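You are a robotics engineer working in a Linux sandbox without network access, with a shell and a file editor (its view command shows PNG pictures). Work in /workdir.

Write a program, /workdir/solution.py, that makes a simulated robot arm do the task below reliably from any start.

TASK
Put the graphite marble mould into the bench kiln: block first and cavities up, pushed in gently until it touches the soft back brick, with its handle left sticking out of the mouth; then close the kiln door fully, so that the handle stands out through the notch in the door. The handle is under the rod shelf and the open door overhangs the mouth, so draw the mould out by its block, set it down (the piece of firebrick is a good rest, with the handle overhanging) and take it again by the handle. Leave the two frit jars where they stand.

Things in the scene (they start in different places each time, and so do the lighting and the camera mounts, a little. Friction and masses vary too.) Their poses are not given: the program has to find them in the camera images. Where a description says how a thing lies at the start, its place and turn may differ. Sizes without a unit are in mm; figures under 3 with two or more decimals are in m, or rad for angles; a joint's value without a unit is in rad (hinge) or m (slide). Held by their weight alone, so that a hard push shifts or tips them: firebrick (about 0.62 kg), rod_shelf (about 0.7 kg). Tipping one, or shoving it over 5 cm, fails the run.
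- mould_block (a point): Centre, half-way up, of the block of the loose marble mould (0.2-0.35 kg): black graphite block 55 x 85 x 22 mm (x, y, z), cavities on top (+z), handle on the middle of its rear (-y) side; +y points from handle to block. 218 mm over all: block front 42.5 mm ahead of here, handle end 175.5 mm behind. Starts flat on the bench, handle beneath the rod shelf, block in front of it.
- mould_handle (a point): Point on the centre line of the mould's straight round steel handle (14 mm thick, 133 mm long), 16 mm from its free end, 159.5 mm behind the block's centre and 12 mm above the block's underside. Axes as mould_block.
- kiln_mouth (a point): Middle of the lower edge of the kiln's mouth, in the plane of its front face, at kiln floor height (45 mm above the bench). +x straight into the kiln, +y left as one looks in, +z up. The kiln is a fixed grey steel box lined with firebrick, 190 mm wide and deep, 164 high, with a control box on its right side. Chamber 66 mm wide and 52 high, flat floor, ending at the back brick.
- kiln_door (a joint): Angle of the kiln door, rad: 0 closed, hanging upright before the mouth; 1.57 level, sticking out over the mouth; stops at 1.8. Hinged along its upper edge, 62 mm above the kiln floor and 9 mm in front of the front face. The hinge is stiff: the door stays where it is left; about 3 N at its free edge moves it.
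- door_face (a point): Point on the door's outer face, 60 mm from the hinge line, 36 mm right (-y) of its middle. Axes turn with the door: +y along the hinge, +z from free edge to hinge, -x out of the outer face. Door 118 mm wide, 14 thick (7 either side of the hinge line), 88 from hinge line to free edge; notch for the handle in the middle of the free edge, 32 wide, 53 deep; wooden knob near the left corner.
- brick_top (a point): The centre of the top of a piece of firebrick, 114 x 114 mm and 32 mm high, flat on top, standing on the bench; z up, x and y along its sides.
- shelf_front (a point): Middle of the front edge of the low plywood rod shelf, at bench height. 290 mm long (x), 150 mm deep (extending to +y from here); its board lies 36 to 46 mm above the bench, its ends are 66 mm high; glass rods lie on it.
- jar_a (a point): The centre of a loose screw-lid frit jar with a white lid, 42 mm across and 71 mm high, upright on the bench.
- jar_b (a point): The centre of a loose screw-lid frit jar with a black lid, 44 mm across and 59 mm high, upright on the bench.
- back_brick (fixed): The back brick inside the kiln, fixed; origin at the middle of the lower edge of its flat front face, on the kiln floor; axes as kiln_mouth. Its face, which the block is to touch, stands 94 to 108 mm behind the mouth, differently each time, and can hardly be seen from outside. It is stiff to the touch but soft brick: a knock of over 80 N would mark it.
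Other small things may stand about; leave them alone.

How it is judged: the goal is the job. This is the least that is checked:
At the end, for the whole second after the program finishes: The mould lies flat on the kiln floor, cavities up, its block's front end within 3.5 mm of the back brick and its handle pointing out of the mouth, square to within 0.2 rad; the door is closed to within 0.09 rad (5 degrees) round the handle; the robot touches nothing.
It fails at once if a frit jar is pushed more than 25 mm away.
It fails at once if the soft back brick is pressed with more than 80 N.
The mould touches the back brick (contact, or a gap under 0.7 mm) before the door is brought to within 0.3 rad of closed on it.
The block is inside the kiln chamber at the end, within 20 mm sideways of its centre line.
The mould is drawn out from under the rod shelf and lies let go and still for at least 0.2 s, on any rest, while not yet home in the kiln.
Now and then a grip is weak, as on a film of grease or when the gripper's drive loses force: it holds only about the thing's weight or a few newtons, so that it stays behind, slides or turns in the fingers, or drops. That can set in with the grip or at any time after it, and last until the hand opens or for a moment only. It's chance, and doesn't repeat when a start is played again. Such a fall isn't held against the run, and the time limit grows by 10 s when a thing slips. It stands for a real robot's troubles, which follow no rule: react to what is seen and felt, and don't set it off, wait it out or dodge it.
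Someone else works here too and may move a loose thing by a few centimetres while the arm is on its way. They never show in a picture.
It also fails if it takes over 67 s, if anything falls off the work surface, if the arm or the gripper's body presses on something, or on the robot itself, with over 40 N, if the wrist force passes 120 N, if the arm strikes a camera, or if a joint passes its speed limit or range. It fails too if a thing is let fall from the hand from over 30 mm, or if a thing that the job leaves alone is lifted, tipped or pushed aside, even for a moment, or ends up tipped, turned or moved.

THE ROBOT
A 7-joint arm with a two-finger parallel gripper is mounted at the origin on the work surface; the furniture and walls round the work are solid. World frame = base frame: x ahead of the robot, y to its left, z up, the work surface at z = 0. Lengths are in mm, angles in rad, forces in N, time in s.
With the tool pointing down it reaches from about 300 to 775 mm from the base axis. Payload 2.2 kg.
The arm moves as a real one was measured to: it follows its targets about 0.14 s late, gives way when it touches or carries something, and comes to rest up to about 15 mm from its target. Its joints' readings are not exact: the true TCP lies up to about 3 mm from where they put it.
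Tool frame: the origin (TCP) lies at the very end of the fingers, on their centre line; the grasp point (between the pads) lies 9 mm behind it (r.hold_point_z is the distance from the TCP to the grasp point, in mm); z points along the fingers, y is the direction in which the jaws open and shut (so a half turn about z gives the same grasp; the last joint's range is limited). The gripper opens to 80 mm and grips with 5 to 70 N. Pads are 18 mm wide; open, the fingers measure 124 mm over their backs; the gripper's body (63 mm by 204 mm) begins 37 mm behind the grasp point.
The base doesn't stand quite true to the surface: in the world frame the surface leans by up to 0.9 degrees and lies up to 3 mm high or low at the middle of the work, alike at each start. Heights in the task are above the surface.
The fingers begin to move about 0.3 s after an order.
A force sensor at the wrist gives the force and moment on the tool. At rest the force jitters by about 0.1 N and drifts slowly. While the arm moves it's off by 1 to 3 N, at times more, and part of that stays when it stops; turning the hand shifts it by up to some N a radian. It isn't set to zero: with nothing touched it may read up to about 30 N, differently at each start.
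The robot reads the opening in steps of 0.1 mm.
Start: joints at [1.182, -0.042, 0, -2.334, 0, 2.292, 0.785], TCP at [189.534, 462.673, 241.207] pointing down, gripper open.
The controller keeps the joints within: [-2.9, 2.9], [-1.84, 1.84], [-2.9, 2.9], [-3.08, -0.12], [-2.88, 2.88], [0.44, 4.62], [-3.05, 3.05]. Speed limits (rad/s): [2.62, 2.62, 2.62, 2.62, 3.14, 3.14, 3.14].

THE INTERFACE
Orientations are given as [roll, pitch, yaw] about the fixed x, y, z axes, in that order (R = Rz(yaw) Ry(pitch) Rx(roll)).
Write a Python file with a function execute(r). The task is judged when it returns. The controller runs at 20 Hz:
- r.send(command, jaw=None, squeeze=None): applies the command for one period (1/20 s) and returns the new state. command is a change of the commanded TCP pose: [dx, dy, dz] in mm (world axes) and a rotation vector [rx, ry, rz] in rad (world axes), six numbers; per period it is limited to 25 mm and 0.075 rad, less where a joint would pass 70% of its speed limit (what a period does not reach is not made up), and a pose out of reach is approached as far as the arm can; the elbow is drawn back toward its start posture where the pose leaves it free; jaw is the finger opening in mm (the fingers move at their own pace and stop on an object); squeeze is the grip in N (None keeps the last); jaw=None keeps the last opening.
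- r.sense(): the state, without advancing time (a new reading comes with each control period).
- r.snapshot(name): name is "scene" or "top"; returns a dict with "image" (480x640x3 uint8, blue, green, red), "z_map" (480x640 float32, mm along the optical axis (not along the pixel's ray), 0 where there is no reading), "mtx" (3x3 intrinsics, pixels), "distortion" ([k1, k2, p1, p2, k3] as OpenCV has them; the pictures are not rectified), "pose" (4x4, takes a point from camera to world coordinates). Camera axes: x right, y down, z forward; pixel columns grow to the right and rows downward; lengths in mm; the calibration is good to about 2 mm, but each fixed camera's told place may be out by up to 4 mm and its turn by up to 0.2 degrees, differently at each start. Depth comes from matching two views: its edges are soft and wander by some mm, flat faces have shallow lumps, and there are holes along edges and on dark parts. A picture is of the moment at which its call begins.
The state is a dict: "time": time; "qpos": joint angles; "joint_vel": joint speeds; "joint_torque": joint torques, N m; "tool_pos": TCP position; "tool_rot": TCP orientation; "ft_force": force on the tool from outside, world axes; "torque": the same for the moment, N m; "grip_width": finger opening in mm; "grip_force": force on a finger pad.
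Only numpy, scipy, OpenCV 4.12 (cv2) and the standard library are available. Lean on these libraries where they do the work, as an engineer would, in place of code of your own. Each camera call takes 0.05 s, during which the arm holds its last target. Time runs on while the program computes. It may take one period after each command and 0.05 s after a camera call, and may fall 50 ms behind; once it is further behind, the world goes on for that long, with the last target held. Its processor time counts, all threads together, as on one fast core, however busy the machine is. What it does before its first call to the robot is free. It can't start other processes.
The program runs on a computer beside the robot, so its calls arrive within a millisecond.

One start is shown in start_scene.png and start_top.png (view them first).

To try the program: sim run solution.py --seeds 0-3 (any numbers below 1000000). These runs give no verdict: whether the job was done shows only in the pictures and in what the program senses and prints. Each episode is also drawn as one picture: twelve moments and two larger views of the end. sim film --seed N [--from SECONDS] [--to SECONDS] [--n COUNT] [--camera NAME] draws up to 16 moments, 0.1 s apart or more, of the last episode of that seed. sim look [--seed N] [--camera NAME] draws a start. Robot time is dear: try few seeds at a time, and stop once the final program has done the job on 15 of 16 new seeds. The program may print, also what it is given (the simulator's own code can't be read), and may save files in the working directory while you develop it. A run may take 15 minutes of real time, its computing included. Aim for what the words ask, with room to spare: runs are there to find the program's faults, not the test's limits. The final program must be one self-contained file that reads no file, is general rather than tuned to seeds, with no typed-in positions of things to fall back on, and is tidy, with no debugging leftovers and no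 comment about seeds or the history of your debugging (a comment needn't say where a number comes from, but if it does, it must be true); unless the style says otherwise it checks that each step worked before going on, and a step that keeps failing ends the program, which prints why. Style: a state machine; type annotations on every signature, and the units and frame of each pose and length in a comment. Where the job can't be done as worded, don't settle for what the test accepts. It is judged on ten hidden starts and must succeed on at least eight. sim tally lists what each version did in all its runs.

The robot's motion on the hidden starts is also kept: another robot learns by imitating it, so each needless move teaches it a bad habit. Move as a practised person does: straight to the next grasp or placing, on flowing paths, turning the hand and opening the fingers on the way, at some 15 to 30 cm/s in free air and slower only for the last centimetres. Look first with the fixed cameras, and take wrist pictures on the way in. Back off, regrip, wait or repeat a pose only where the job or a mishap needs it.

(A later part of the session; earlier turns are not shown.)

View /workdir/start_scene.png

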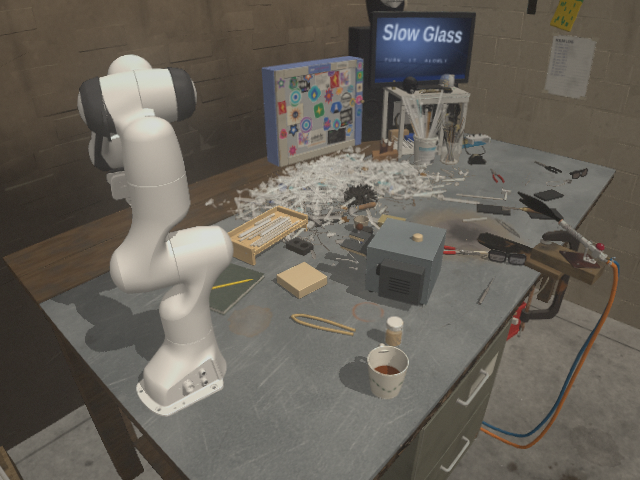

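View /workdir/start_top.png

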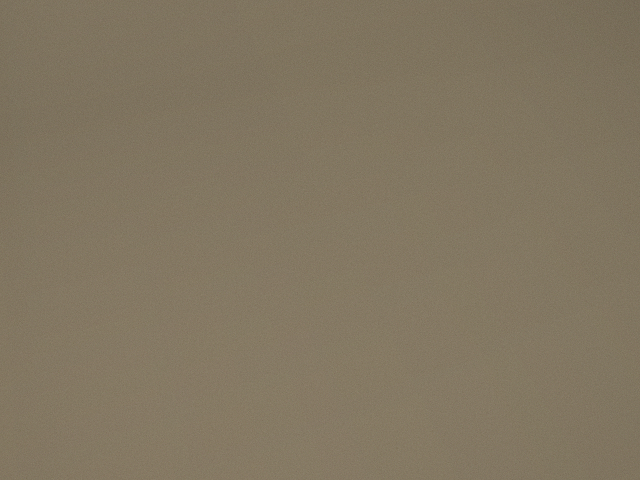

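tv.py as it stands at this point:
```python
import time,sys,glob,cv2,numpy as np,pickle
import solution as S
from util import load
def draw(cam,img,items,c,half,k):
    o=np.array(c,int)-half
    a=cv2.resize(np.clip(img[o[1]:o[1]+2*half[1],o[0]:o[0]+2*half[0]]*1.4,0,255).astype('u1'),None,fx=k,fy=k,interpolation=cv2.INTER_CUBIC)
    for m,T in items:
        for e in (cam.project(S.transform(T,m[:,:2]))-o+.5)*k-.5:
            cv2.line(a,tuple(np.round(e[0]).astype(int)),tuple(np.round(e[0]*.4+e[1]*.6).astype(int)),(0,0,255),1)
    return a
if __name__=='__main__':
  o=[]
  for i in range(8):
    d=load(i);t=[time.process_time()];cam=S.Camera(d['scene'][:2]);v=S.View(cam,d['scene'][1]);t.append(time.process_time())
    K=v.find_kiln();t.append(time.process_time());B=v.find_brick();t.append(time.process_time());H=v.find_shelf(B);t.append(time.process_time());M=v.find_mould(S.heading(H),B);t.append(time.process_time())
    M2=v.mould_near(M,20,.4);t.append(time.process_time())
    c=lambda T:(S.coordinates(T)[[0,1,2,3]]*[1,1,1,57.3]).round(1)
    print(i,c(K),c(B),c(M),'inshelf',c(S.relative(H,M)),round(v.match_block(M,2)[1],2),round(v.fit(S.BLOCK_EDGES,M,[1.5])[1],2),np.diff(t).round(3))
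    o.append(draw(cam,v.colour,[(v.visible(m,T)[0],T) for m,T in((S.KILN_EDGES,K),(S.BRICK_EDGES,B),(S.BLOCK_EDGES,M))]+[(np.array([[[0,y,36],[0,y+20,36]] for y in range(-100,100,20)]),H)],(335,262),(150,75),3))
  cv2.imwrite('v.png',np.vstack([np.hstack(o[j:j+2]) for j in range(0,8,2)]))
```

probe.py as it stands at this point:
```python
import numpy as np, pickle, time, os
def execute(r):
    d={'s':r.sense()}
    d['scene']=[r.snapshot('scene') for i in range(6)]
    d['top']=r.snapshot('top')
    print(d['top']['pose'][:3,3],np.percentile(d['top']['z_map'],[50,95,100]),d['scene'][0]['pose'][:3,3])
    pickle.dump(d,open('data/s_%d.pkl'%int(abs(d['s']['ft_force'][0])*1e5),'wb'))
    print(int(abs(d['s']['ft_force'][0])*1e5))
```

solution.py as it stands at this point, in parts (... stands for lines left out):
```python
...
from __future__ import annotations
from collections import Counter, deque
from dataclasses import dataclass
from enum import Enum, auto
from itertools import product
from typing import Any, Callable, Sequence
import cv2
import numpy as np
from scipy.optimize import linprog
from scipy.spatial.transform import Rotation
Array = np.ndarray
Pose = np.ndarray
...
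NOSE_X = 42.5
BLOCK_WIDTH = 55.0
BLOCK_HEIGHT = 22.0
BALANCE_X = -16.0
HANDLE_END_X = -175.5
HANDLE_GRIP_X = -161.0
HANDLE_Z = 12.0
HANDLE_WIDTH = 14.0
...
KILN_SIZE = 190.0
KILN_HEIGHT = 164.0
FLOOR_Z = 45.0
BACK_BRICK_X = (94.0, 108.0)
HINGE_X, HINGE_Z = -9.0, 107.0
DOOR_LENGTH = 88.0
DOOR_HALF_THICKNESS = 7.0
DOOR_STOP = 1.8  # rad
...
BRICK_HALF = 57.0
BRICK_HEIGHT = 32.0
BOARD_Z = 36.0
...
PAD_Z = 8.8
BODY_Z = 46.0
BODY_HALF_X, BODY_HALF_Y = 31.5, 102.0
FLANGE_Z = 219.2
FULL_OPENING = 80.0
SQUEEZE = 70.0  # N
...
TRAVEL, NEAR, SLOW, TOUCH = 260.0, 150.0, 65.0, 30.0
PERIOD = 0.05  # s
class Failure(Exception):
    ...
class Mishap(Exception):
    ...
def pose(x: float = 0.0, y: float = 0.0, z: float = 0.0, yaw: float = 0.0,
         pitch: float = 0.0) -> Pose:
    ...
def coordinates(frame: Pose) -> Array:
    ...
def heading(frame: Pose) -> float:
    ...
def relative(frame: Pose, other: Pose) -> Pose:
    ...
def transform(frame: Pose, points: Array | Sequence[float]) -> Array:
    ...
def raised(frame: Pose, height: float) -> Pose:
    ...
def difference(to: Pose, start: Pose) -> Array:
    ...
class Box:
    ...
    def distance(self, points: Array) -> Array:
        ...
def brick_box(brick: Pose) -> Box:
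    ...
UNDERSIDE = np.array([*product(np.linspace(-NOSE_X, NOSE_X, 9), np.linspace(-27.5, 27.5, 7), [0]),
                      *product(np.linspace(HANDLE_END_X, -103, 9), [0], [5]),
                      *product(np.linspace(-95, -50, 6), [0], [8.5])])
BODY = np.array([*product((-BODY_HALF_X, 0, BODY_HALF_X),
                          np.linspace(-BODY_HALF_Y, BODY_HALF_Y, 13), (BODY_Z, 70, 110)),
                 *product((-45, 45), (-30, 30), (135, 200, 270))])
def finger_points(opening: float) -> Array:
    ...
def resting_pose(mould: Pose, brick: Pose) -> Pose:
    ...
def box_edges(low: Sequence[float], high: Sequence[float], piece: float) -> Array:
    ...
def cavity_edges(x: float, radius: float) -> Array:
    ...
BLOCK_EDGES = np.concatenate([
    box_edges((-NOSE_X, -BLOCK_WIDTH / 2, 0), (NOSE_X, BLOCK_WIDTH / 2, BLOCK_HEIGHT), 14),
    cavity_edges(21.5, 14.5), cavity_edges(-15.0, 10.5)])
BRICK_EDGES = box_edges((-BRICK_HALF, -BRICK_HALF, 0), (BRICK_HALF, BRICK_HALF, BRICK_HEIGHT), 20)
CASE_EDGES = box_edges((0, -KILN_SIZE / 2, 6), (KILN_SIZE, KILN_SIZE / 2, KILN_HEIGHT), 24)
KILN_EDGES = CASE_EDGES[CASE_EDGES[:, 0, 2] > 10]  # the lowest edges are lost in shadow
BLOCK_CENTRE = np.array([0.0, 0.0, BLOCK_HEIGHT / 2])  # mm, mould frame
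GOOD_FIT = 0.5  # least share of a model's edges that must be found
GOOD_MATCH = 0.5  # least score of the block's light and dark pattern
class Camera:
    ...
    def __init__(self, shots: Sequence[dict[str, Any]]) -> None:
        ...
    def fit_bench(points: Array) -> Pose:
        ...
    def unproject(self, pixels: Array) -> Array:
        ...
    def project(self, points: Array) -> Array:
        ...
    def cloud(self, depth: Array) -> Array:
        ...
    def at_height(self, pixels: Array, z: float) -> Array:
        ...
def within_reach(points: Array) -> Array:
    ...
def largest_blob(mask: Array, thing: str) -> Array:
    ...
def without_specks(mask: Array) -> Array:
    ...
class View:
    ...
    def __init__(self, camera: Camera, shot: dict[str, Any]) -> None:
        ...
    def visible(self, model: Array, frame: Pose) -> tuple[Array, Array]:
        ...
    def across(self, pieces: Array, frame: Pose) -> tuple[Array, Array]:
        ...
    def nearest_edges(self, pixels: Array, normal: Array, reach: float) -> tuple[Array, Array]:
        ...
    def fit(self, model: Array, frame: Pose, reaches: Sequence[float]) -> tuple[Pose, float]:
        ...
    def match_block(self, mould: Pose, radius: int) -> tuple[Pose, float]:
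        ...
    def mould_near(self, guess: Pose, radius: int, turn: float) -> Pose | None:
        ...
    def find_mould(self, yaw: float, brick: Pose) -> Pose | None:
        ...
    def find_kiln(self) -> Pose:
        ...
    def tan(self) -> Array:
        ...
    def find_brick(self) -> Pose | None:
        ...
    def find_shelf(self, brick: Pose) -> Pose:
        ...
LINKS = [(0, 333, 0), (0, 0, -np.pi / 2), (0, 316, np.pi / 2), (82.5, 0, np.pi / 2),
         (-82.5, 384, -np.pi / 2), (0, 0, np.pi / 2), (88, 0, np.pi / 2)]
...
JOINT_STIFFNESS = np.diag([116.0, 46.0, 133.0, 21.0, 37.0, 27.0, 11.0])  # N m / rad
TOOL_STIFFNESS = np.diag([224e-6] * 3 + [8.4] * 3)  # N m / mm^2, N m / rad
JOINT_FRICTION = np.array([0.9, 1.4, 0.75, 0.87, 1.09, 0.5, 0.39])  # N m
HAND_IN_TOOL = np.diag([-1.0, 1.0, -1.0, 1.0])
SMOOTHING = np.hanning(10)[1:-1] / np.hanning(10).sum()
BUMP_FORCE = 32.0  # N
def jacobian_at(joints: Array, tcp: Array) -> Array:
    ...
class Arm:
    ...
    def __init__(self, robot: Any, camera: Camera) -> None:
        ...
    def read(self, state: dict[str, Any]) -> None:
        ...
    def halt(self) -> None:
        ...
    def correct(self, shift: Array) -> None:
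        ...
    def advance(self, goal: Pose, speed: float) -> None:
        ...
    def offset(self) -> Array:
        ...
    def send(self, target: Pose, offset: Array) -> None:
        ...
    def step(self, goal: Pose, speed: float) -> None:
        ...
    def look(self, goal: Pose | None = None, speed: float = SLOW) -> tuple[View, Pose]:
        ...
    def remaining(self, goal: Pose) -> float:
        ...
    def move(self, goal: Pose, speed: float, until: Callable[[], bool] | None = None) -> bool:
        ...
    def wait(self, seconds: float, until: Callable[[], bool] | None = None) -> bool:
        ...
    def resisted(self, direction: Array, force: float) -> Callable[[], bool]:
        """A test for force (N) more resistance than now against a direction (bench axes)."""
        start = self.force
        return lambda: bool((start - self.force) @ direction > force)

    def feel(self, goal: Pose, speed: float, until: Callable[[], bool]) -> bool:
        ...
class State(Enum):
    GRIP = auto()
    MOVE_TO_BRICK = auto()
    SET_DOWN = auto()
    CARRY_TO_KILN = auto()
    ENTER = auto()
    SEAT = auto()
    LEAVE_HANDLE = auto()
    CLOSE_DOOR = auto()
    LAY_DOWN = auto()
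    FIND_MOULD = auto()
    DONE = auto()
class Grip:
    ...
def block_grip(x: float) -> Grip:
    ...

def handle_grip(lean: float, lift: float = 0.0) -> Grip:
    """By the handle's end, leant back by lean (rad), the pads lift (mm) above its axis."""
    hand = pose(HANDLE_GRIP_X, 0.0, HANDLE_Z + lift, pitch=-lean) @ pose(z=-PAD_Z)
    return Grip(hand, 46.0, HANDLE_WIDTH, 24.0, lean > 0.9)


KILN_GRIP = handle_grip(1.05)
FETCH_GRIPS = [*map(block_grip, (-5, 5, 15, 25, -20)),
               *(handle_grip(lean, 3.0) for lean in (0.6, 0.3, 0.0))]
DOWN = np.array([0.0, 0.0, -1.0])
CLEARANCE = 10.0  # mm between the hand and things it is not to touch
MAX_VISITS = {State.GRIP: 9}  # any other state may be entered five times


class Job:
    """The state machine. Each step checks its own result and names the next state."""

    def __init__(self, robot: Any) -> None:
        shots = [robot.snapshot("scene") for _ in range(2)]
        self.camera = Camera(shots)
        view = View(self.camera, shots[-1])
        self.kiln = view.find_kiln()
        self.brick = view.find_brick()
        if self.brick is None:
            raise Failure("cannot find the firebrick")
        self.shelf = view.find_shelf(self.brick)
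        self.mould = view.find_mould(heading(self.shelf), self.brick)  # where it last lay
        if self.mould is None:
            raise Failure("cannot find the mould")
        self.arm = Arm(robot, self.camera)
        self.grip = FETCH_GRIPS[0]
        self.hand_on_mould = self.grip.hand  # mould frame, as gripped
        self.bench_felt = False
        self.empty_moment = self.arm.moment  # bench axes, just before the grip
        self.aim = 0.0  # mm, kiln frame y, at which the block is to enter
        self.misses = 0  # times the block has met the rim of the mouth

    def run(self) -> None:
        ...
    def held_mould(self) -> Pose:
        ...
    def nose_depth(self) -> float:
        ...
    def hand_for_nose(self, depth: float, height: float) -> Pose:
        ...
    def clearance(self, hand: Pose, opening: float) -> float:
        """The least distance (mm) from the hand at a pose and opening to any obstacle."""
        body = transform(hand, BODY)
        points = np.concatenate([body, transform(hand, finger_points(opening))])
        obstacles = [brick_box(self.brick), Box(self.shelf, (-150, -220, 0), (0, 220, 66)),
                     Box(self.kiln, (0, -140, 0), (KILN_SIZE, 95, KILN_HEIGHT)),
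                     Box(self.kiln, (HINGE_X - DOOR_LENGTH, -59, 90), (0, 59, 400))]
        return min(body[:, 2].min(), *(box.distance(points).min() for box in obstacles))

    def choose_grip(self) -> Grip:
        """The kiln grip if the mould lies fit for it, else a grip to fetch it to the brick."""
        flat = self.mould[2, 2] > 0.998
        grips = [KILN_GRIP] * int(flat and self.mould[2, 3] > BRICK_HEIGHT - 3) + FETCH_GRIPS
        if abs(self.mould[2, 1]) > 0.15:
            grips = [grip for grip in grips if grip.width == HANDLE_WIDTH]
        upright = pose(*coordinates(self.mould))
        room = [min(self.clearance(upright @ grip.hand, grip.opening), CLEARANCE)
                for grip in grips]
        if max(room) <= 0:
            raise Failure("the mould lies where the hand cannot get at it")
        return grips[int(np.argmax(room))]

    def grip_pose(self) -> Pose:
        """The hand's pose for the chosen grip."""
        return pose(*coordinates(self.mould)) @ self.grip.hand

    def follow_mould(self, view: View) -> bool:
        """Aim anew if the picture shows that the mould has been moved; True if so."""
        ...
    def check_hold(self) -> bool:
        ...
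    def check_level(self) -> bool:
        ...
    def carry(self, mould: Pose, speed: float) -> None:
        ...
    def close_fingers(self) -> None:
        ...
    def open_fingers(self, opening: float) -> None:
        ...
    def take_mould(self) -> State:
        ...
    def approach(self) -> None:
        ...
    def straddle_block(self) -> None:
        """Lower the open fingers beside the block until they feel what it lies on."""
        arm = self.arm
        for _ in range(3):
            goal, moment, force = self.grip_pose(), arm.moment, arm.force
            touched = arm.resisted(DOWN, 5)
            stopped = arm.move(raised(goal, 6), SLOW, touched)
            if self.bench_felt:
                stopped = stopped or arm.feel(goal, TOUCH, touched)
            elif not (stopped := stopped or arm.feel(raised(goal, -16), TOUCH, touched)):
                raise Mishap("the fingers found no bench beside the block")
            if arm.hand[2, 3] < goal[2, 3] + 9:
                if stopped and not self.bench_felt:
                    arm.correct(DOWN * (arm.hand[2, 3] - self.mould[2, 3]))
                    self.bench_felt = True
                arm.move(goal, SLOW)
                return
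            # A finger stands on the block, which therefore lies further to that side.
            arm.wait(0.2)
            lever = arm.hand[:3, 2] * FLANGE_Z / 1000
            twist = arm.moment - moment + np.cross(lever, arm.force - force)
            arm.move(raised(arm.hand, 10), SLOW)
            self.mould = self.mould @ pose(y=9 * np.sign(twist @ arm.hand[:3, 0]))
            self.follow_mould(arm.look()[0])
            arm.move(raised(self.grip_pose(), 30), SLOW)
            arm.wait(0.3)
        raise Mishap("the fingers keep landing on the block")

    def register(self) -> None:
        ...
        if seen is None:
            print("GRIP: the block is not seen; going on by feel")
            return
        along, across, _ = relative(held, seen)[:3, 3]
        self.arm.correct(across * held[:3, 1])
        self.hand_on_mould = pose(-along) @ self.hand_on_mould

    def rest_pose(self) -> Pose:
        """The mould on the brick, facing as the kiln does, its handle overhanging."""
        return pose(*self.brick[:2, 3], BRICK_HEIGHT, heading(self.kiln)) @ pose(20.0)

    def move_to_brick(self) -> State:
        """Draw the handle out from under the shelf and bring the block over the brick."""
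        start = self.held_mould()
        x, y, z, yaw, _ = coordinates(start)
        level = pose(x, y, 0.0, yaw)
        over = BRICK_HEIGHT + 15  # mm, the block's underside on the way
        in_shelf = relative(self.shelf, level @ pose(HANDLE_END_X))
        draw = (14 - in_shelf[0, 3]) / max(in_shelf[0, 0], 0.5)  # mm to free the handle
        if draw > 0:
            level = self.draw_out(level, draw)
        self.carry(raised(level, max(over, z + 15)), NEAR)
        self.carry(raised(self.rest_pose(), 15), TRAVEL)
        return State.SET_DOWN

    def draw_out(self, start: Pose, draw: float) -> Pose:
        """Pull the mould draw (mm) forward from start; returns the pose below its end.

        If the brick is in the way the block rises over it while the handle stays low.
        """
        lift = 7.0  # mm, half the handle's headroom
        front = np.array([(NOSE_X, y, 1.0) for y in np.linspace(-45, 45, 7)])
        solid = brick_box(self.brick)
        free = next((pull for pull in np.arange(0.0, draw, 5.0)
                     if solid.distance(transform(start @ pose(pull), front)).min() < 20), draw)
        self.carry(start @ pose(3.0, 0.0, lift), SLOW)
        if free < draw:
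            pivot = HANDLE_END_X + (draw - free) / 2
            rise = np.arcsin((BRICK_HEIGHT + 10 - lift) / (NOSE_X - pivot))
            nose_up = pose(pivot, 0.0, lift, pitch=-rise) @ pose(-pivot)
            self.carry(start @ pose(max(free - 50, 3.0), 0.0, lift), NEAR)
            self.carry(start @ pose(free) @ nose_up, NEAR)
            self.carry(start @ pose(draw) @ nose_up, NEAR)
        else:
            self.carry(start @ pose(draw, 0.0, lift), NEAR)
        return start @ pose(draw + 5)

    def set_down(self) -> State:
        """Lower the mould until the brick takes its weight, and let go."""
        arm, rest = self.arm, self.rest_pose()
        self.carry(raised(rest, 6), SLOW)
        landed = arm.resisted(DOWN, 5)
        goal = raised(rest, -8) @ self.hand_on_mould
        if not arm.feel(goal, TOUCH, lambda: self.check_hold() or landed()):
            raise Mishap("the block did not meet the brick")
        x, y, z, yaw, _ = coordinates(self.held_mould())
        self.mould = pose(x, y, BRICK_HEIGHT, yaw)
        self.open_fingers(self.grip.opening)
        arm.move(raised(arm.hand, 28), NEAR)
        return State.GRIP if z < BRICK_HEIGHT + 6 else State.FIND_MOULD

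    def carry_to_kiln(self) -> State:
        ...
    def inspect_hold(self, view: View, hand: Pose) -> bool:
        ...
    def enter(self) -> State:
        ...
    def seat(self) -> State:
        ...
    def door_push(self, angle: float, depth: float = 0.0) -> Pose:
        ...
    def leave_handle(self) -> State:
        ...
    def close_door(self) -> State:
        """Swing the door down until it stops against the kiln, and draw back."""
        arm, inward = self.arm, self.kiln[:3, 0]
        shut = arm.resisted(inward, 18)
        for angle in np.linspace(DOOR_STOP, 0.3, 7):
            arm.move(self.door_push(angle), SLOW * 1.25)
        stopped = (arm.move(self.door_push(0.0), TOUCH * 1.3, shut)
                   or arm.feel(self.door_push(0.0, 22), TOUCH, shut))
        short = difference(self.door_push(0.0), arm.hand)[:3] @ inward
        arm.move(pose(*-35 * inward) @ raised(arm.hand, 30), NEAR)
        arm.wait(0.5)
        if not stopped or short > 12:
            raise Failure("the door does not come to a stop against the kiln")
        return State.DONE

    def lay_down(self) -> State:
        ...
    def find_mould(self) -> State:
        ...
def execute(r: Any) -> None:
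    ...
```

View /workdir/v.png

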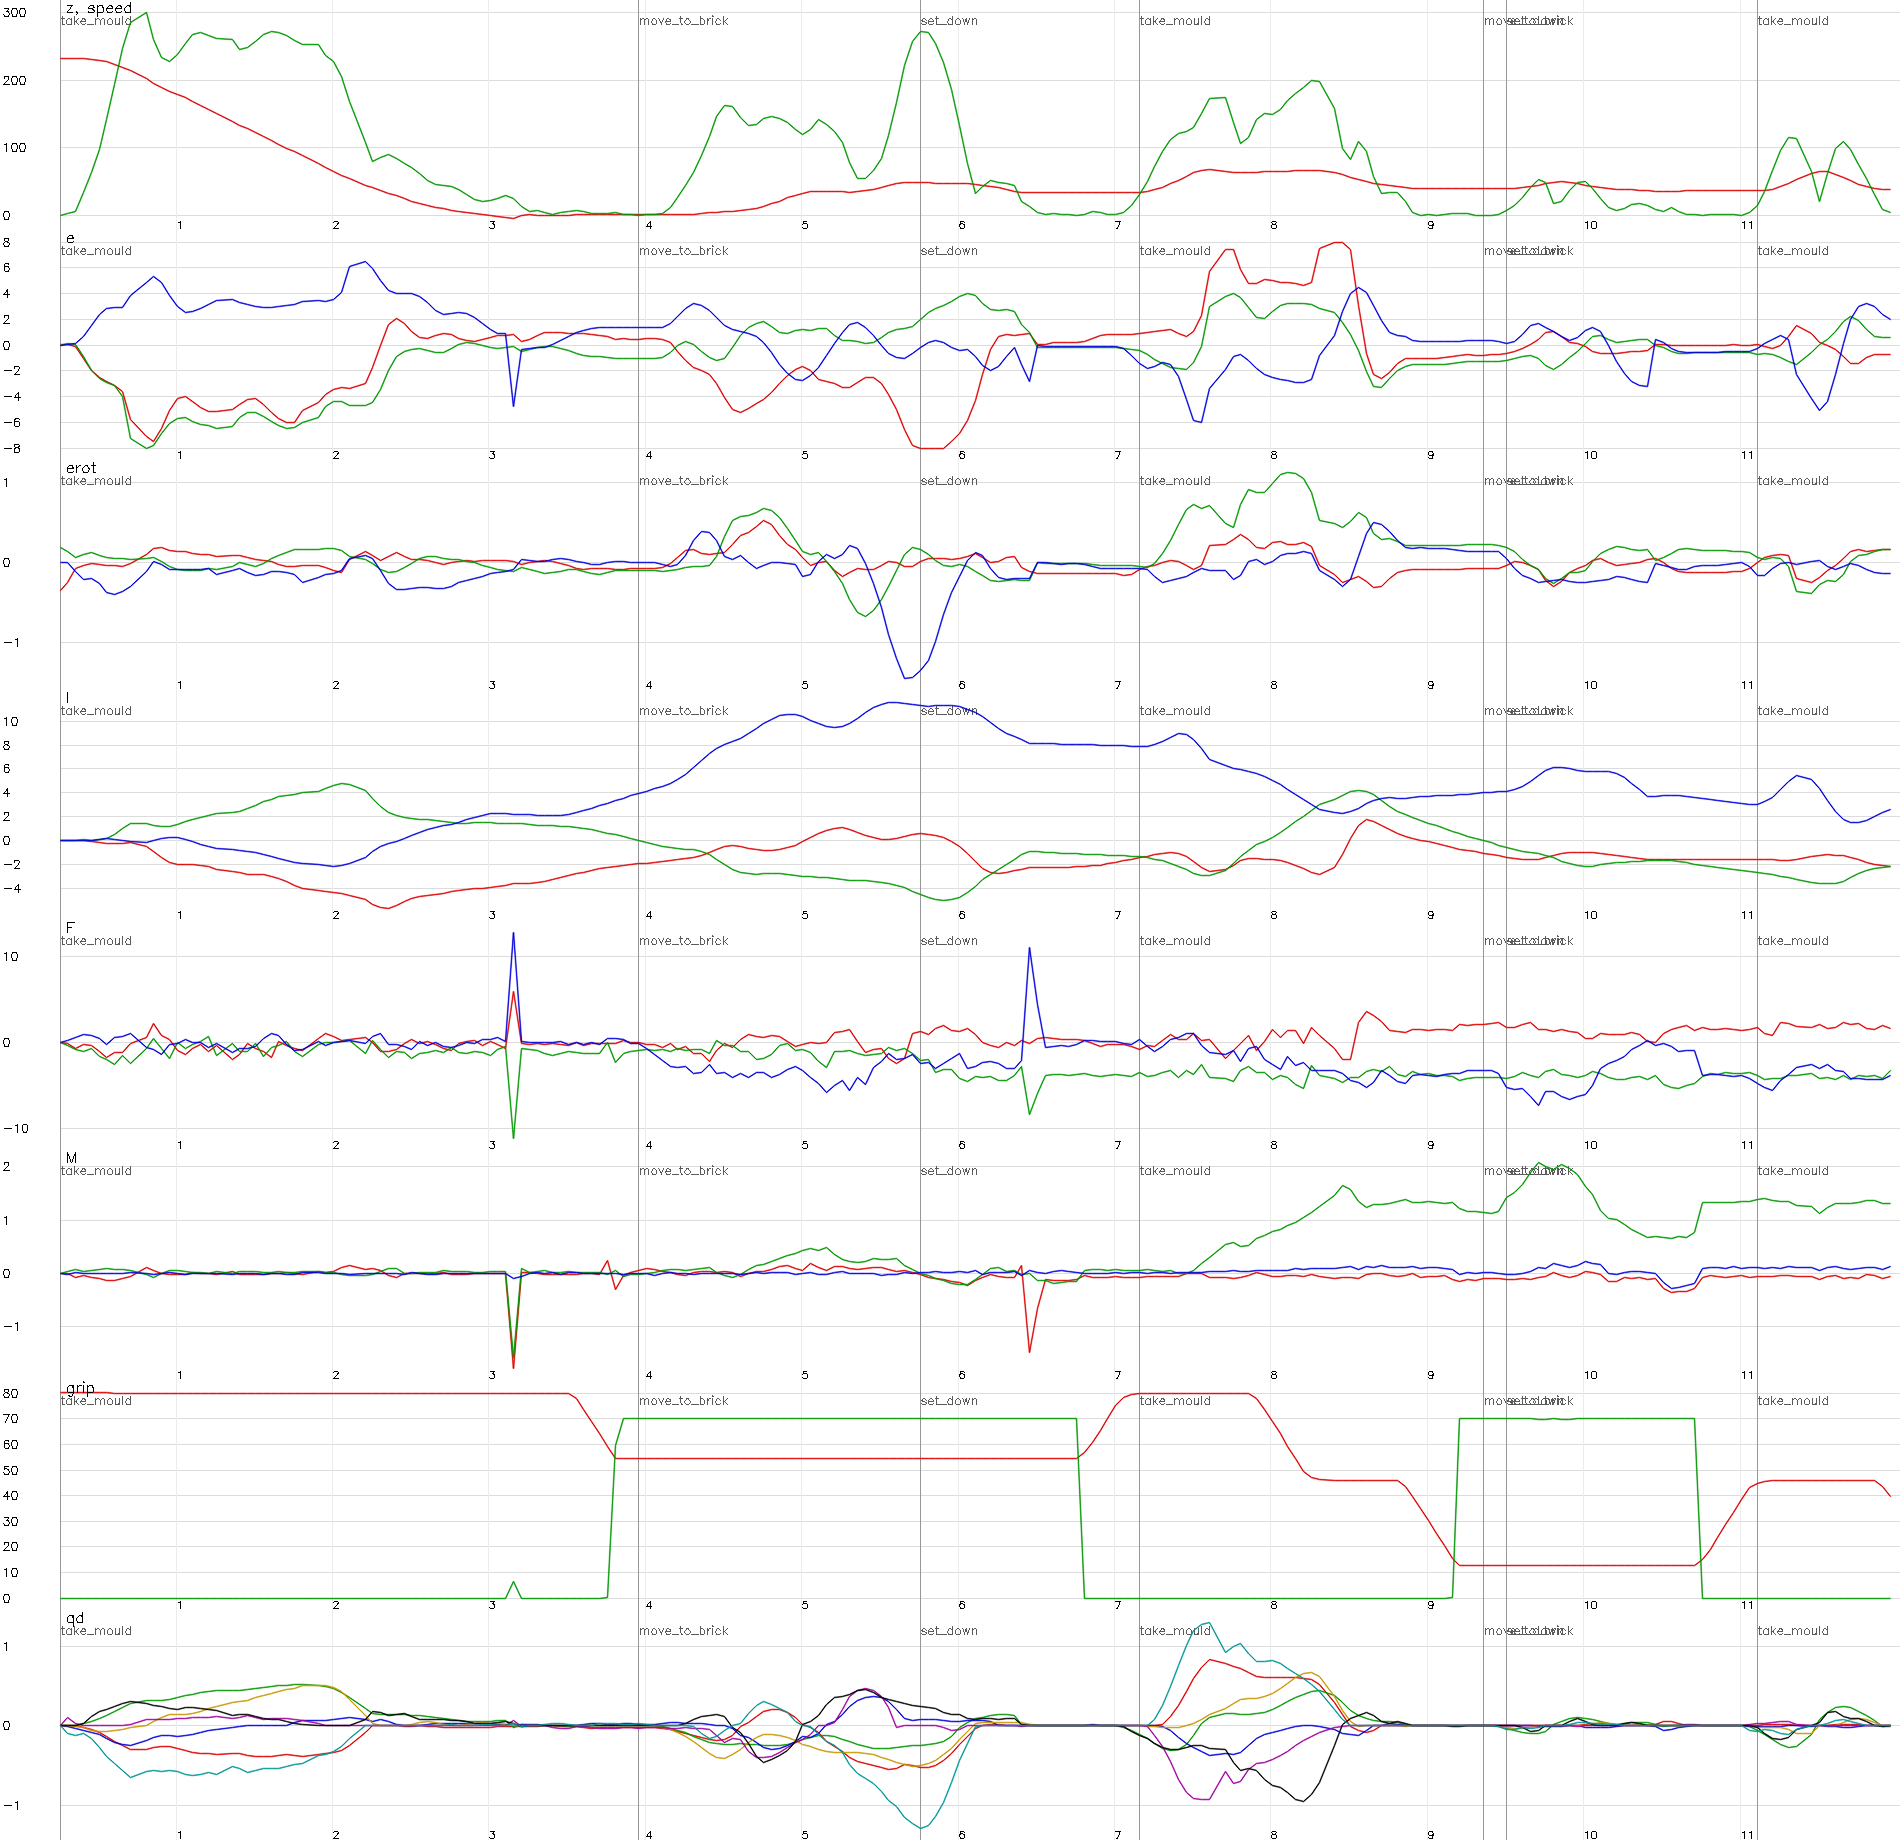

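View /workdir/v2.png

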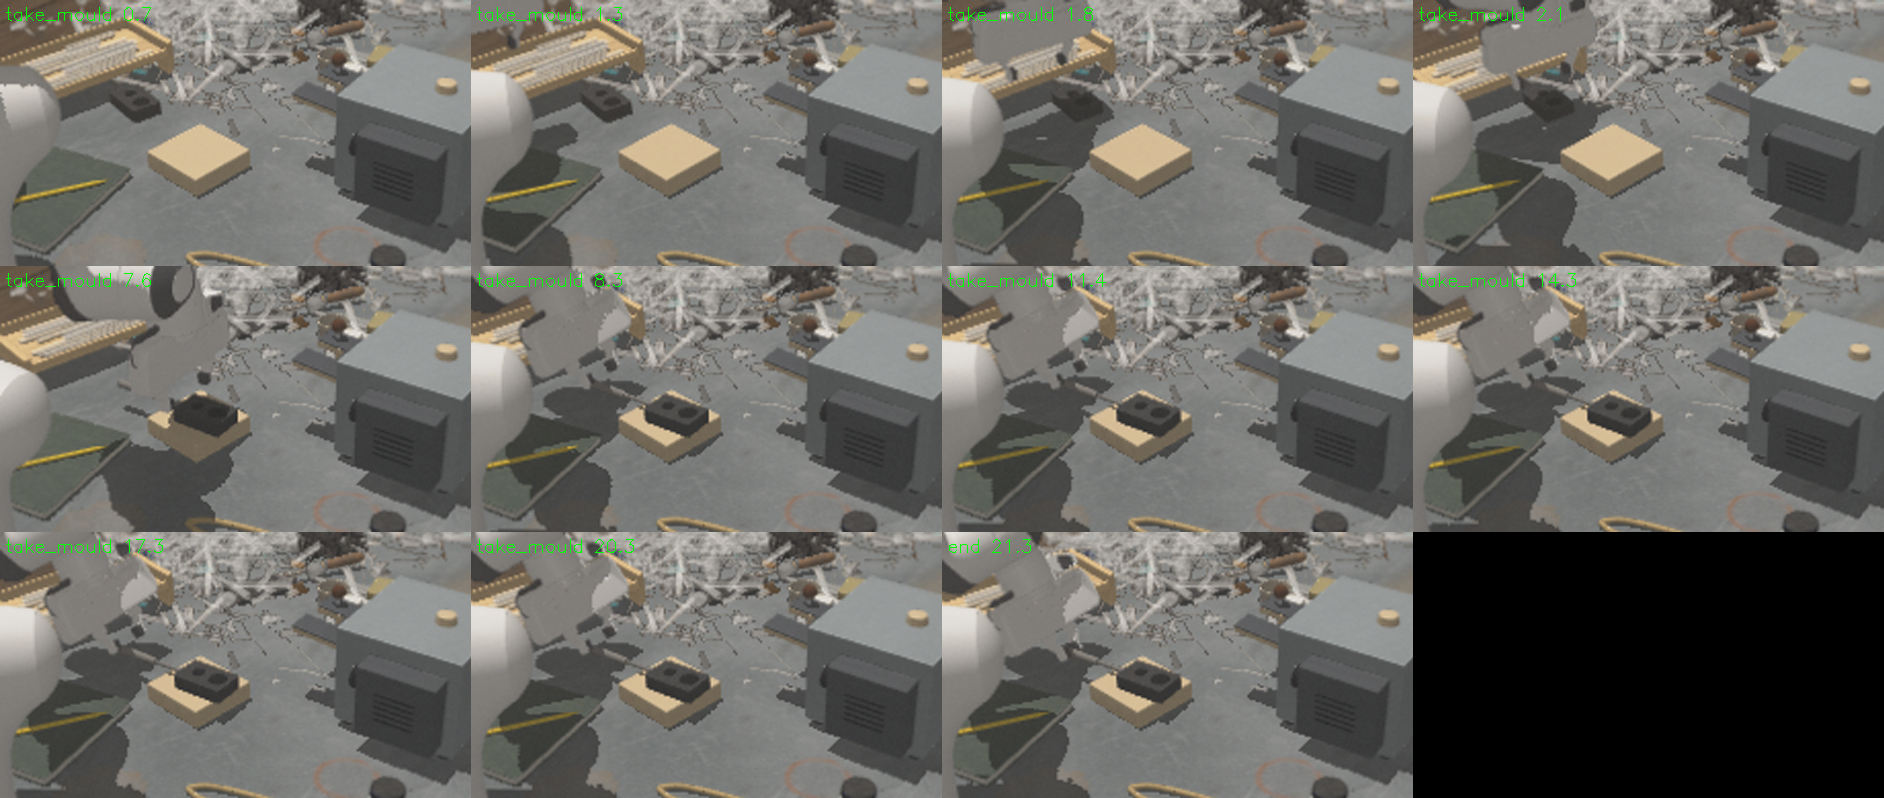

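```bash
cd /workdir; cat > probe.py <<'E'
import numpy as np, pickle, os
def execute(r):
    d={'s':r.sense()}
    d['scene']=[r.snapshot('scene') for i in range(2)]
    k=int(abs(d['s']['ft_force'][0])*1e5)
    pickle.dump(d,open('data/s_%d.pkl'%k,'wb'));print('KEY',k)
E
sim run probe.py --seeds 8-31 | grep KEY | awk '{print $2}' > keys; i=8; for n in $(cat keys); do mv data/s_$n.pkl data/s$i.pkl; i=$((i+1)); done
python3 - <<'E'
s=open('solution.py').read()
def rep(a,b):
    global s
    assert s.count(a)==1,(s.count(a),a);s=s.replace(a,b)
rep('''        """A test for force (N) more resistance than now against a direction (bench axes)."""
        start = self.force
        return lambda: bool((start - self.force) @ direction > force)
''','''        """A test for being held up along a direction (bench axes) by force (N) more than now.

        The force reads badly in motion, so it counts only half until the hand has stalled.
        """
        start = self.force
        return lambda: bool((start - self.force) @ direction
                            > force * (1 if self.velocity[:3] @ direction < 12 else 2))
''')
rep('''KILN_GRIP = handle_grip(1.05)
''','''KILN_GRIPS = [handle_grip(1.05), handle_grip(0.95)]
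''')
a=s.index('    def choose_grip');b=s.index('    def grip_pose')
s=s[:a]+'''    def roomiest(self, mould: Pose, grips: Sequence[Grip]) -> tuple[Grip, float]:
        """The first grip with full clearance, or else the one with most; and that (mm)."""
        upright = pose(*coordinates(mould))
        return max(((grip, min(self.clearance(upright @ grip.hand, grip.opening), CLEARANCE))
                    for grip in grips), key=lambda choice: choice[1])

    def choose_grip(self) -> Grip:
        """A kiln grip if the mould lies flat on the brick, else a grip to fetch it there."""
        if self.mould[2, 2] > 0.998 and self.mould[2, 3] > BRICK_HEIGHT - 3:
            grip, room = self.roomiest(self.mould, KILN_GRIPS)
            if room > 2:
                return grip
        on_edge = abs(self.mould[2, 1]) > 0.15
        grip, room = self.roomiest(self.mould, HANDLE_GRIPS if on_edge
                                   else BLOCK_GRIPS + HANDLE_GRIPS)
        if room <= 0:
            raise Failure("the mould lies where the hand cannot get at it")
        return grip

'''+s[b:]
rep('''FETCH_GRIPS = [*map(block_grip, (-5, 5, 15, 25, -20)),
               *(handle_grip(lean, 3.0) for lean in (0.6, 0.3, 0.0))]
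''','''BLOCK_GRIPS = [block_grip(x) for x in (-5, 5, 15, 25, -20)]
HANDLE_GRIPS = [handle_grip(lean, 3.0) for lean in (0.6, 0.3, 0.0)]
''')
rep("FETCH_GRIPS[0]","BLOCK_GRIPS[0]")
rep("(0, 220, 66)","(0, 220, 58)")
a=s.index('    def rest_pose');b=s.index('    def draw_out')
s=s[:a]+'''    def rest_pose(self) -> Pose:
        """The mould on the brick, facing as the kiln does, with room for both grips."""
        middle = pose(*self.brick[:2, 3], BRICK_HEIGHT, heading(self.kiln))
        return max((middle @ pose(ahead) for ahead in (20.0, 35.0, 5.0, -10.0)), key=lambda rest:
                   min(self.roomiest(rest, KILN_GRIPS[:1])[1], 2 * CLEARANCE, self.clearance(
                       raised(rest @ self.hand_on_mould, 15), self.grip.opening) - 5))

    def move_to_brick(self) -> State:
        """Draw the handle out from under the shelf and bring the block over the brick."""
        x, y, z, yaw, _ = coordinates(self.held_mould())
        level, over = pose(x, y, 0.0, yaw), raised(self.rest_pose(), 15)
        in_shelf = relative(self.shelf, level @ pose(HANDLE_END_X))
        draw = (14 - in_shelf[0, 3]) / max(in_shelf[0, 0], 0.5)  # mm to free the handle
        share = 0.0  # of the way to the brick, by which the mould is to be at full height
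        if draw > 0:
            self.draw_out(level, draw)
            level, share = level @ pose(draw), 0.2
        start, way = coordinates(level), coordinates(over) - coordinates(level)
        while share < 0.6 and self.brick_gap(pose(*start + (share + 0.1) * way * PLAN)) > 30:
            share += 0.1
        self.carry(raised(pose(*start + share * way * PLAN), max(over[2, 3], z + 15)), NEAR * 1.2)
        self.carry(over, TRAVEL * 0.85)
        return State.SET_DOWN

    def brick_gap(self, mould: Pose) -> float:
        """The distance (mm) from the brick to the mould at a pose."""
        return float(brick_box(self.brick).distance(transform(mould, UNDERSIDE)).min())

'''+s[b:]
a=s.index('    def draw_out');b=s.index('        self.carry(start @ pose(3.0')
s=s[:a]+'''    def draw_out(self, start: Pose, draw: float) -> None:
        """Pull the mould draw (mm) forward from the pose start.

        If the brick is in the way the block rises over it while the handle stays low.
        """
        lift = 7.0  # mm, of the handle's 17 of headroom
        free = next((pull for pull in np.arange(0.0, draw, 5.0)
                     if self.brick_gap(start @ pose(pull)) < 20), draw)
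'''+s[b:]
rep("        return start @ pose(draw + 5)\n","")
rep("DOWN = np.array([0.0, 0.0, -1.0])\n","DOWN = np.array([0.0, 0.0, -1.0])\nPLAN = np.array([1.0, 1.0, 0.0, 1.0, 0.0])  # picks x, y and yaw from coordinates()\n")
rep("arm.resisted(DOWN, 5)\n            stopped","arm.resisted(DOWN, 6)\n            stopped")
rep("landed = arm.resisted(DOWN, 5)","landed = arm.resisted(DOWN, 6)")
rep("arm.resisted(inward, 18)","arm.resisted(inward, 16)")
open('solution.py','w').write(s)
E
cat > tv2.py <<'E'
from tv import *
o=[]
for i in range(32):
  try:
    d=load(i);cam=S.Camera(d['scene'][:2]);v=S.View(cam,d['scene'][1])
    j=S.Job.__new__(S.Job);j.kiln=K=v.find_kiln();j.brick=B=v.find_brick();j.shelf=H=v.find_shelf(B);j.mould=M=v.find_mould(S.heading(H),B)
    c=lambda T:(S.coordinates(T)[[0,1,3]]*[1,1,57.3]).round(0)
    j.grip=g=j.choose_grip();j.hand_on_mould=g.hand;R=j.rest_pose();draw_=14-S.relative(H,M@S.pose(-175.5))[0,3]
    free=next((p for p in range(0,300,5) if j.brick_gap(M@S.pose(p))<20),999)
    print(i,c(K),'brick/k',c(S.relative(K,B))[:2],'m/shelf',c(S.relative(H,M)),'q',round(v.fit(S.KILN_EDGES,K,[1.5])[1],2),round(v.fit(S.BRICK_EDGES,B,[1.5])[1],2),round(v.match_block(M,2)[1],2),round(v.fit(S.BLOCK_EDGES,M,[1.5])[1],2),'gx',g.hand[0,3],'ahead',np.linalg.norm((R-B)[:2,3]).round(),'clr',j.clearance(R@S.KILN_GRIPS[0].hand,46).round(),'draw-free',round(draw_-free))
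    o.append(draw(cam,v.colour,[(v.visible(m,T)[0],T) for m,T in((S.KILN_EDGES,K),(S.BRICK_EDGES,B),(S.BLOCK_EDGES,M))]+[(np.array([[[0,y,36],[0,y+20,36]] for y in range(-100,100,20)]),H)],(340,262),(150,75),2))
  except Exception as e: print(i,'ERR',repr(e));o.append(cv2.resize(d['scene'][0]['image'][187:337,190:490],None,fx=2,fy=2))
o=o[8:];cv2.imwrite('v.png',np.vstack([np.hstack(o[j:j+3]) for j in range(0,24,3)]))
E
python3 tv2.py
```

View /workdir/v.png

```text
0 [644. -78. -83.] brick/k [-206. -154.] m/shelf [59. 17. -5.] q 0.81 0.74 0.93 0.79 gx -5.0 ahead 20.0 clr 13.0 draw-free 35
1 [ 621. -159.  -61.] brick/k [-222.  -88.] m/shelf [ 49. -49.  -0.] q 0.78 0.72 0.91 0.79 gx -5.0 ahead 20.0 clr 35.0 draw-free -84
2 [626. -83. -81.] brick/k [-214. -120.] m/shelf [52. -6.  2.] q 0.85 0.74 0.8 0.8 gx -5.0 ahead 35.0 clr 11.0 draw-free 53
3 [ 590. -193.  -70.] brick/k [-244.  -87.] m/shelf [53. -3.  4.] q 0.73 0.87 0.82 0.85 gx 5.0 ahead 20.0 clr 35.0 draw-free -863
4 [ 671. -124.  -81.] brick/k [-222. -153.] m/shelf [ 51. -19.  -3.] q 0.85 0.88 0.89 0.78 gx 5.0 ahead 20.0 clr 35.0 draw-free -22
5 [ 628. -107.  -76.] brick/k [-201. -162.] m/shelf [48. -2.  5.] q 0.79 0.79 0.85 0.85 gx 5.0 ahead 20.0 clr 35.0 draw-free -29
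6 [647. -96. -74.] brick/k [-214. -157.] m/shelf [49. -3.  3.] q 0.76 0.73 0.9 0.8 gx 5.0 ahead 35.0 clr 10.0 draw-free -858
7 [610. -92. -78.] brick/k [-201. -126.] m/shelf [ 54. -58.   0.] q 0.82 0.87 0.82 0.85 gx -5.0 ahead 20.0 clr 17.0 draw-free 36
8 [ 586. -113.  -65.] brick/k [-218.  -51.] m/shelf [ 55. -18.  -2.] q 0.53 0.85 0.85 0.8 gx -5.0 ahead 20.0 clr 35.0 draw-free -26
9 [ 662. -117.  -66.] brick/k [-266.  -96.] m/shelf [ 52. -33.   2.] q 0.86 0.78 0.87 0.75 gx -5.0 ahead 20.0 clr 35.0 draw-free 8
10 [ 656. -148.  -79.] brick/k [-240. -190.] m/shelf [ 48. -18.   4.] q 0.79 0.62 0.86 0.76 gx 5.0 ahead 20.0 clr 27.0 draw-free 21
11 [ 586. -113.  -82.] brick/k [-194. -139.] m/shelf [56. 51.  3.] q 0.9 0.76 0.88 0.79 gx -5.0 ahead 20.0 clr 0.0 draw-free 108
12 [ 635. -166.  -79.] brick/k [-207. -144.] m/shelf [ 58. -17.  -0.] q 0.72 0.85 0.91 0.82 gx -5.0 ahead 20.0 clr 35.0 draw-free -69
13 ERR Failure('cannot find the kiln')
14 [ 632. -165.  -63.] brick/k [-265.  -87.] m/shelf [52. -2. -0.] q 0.77 0.71 0.87 0.76 gx -5.0 ahead 20.0 clr 35.0 draw-free -72
15 [643. -46. -82.] brick/k [-167. -188.] m/shelf [50.  5.  5.] q 0.73 0.79 0.92 0.81 gx 5.0 ahead 20.0 clr 10.0 draw-free -860
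16 [ 650. -115.  -75.] brick/k [-197. -129.] m/shelf [51.  9.  6.] q 0.76 0.77 0.87 0.8 gx 5.0 ahead 20.0 clr 35.0 draw-free 7
17 [ 660. -148.  -75.] brick/k [-243. -139.] m/shelf [ 50. -32.   2.] q 0.76 0.83 0.89 0.79 gx -5.0 ahead 20.0 clr 35.0 draw-free -31
18 [ 664. -125.  -81.] brick/k [-194. -145.] m/shelf [ 48. -33.  -8.] q 0.85 0.8 0.82 0.82 gx 15.0 ahead 20.0 clr 35.0 draw-free -45
19 [ 634. -107.  -81.] brick/k [-173. -167.] m/shelf [ 51. -49.   3.] q 0.84 0.75 0.88 0.8 gx -5.0 ahead 20.0 clr 35.0 draw-free -17
20 ERR TypeError("'NoneType' object is not subscriptable")
21 [642. -81. -81.] brick/k [-179. -197.] m/shelf [55. 71.  3.] q 0.88 0.81 0.75 0.75 gx -5.0 ahead 20.0 clr 27.0 draw-free -865
22 [ 607. -156.  -68.] brick/k [-218.  -92.] m/shelf [ 55. -44.   4.] q 0.72 0.72 0.85 0.76 gx -5.0 ahead 20.0 clr 35.0 draw-free -66
23 ERR Failure('cannot find the kiln')
24 [ 614. -169.  -71.] brick/k [-224. -132.] m/shelf [222. 242. -42.] q 0.75 0.77 0.56 0.51 gx -5.0 ahead 20.0 clr 35.0 draw-free -1077
25 ERR TypeError("'NoneType' object is not subscriptable")
26 [ 583. -122.  -67.] brick/k [-259.  -69.] m/shelf [54.  5. -4.] q 0.74 0.76 0.93 0.81 gx -5.0 ahead 20.0 clr 25.0 draw-free -15
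27 [ 628. -146.  -76.] brick/k [-207. -131.] m/shelf [ 48. -14.  -2.] q 0.75 0.89 0.85 0.82 gx 5.0 ahead 20.0 clr 35.0 draw-free -28
28 [ 659. -101.  -83.] brick/k [-181. -210.] m/shelf [59. 40. -4.] q 0.72 0.82 0.95 0.76 gx -5.0 ahead 35.0 clr 17.0 draw-free 6
29 [ 576. -175.  -77.] brick/k [-195.  -99.] m/shelf [47. 60. -4.] q 0.73 0.72 0.92 0.84 gx 5.0 ahead 20.0 clr 35.0 draw-free -63
30 [ 577. -113.  -69.] brick/k [-235.  -73.] m/shelf [51. 69.  4.] q 0.79 0.71 0.94 0.82 gx 5.0 ahead 35.0 clr 17.0 draw-free -861
31 ERR Failure('cannot find the kiln')
```

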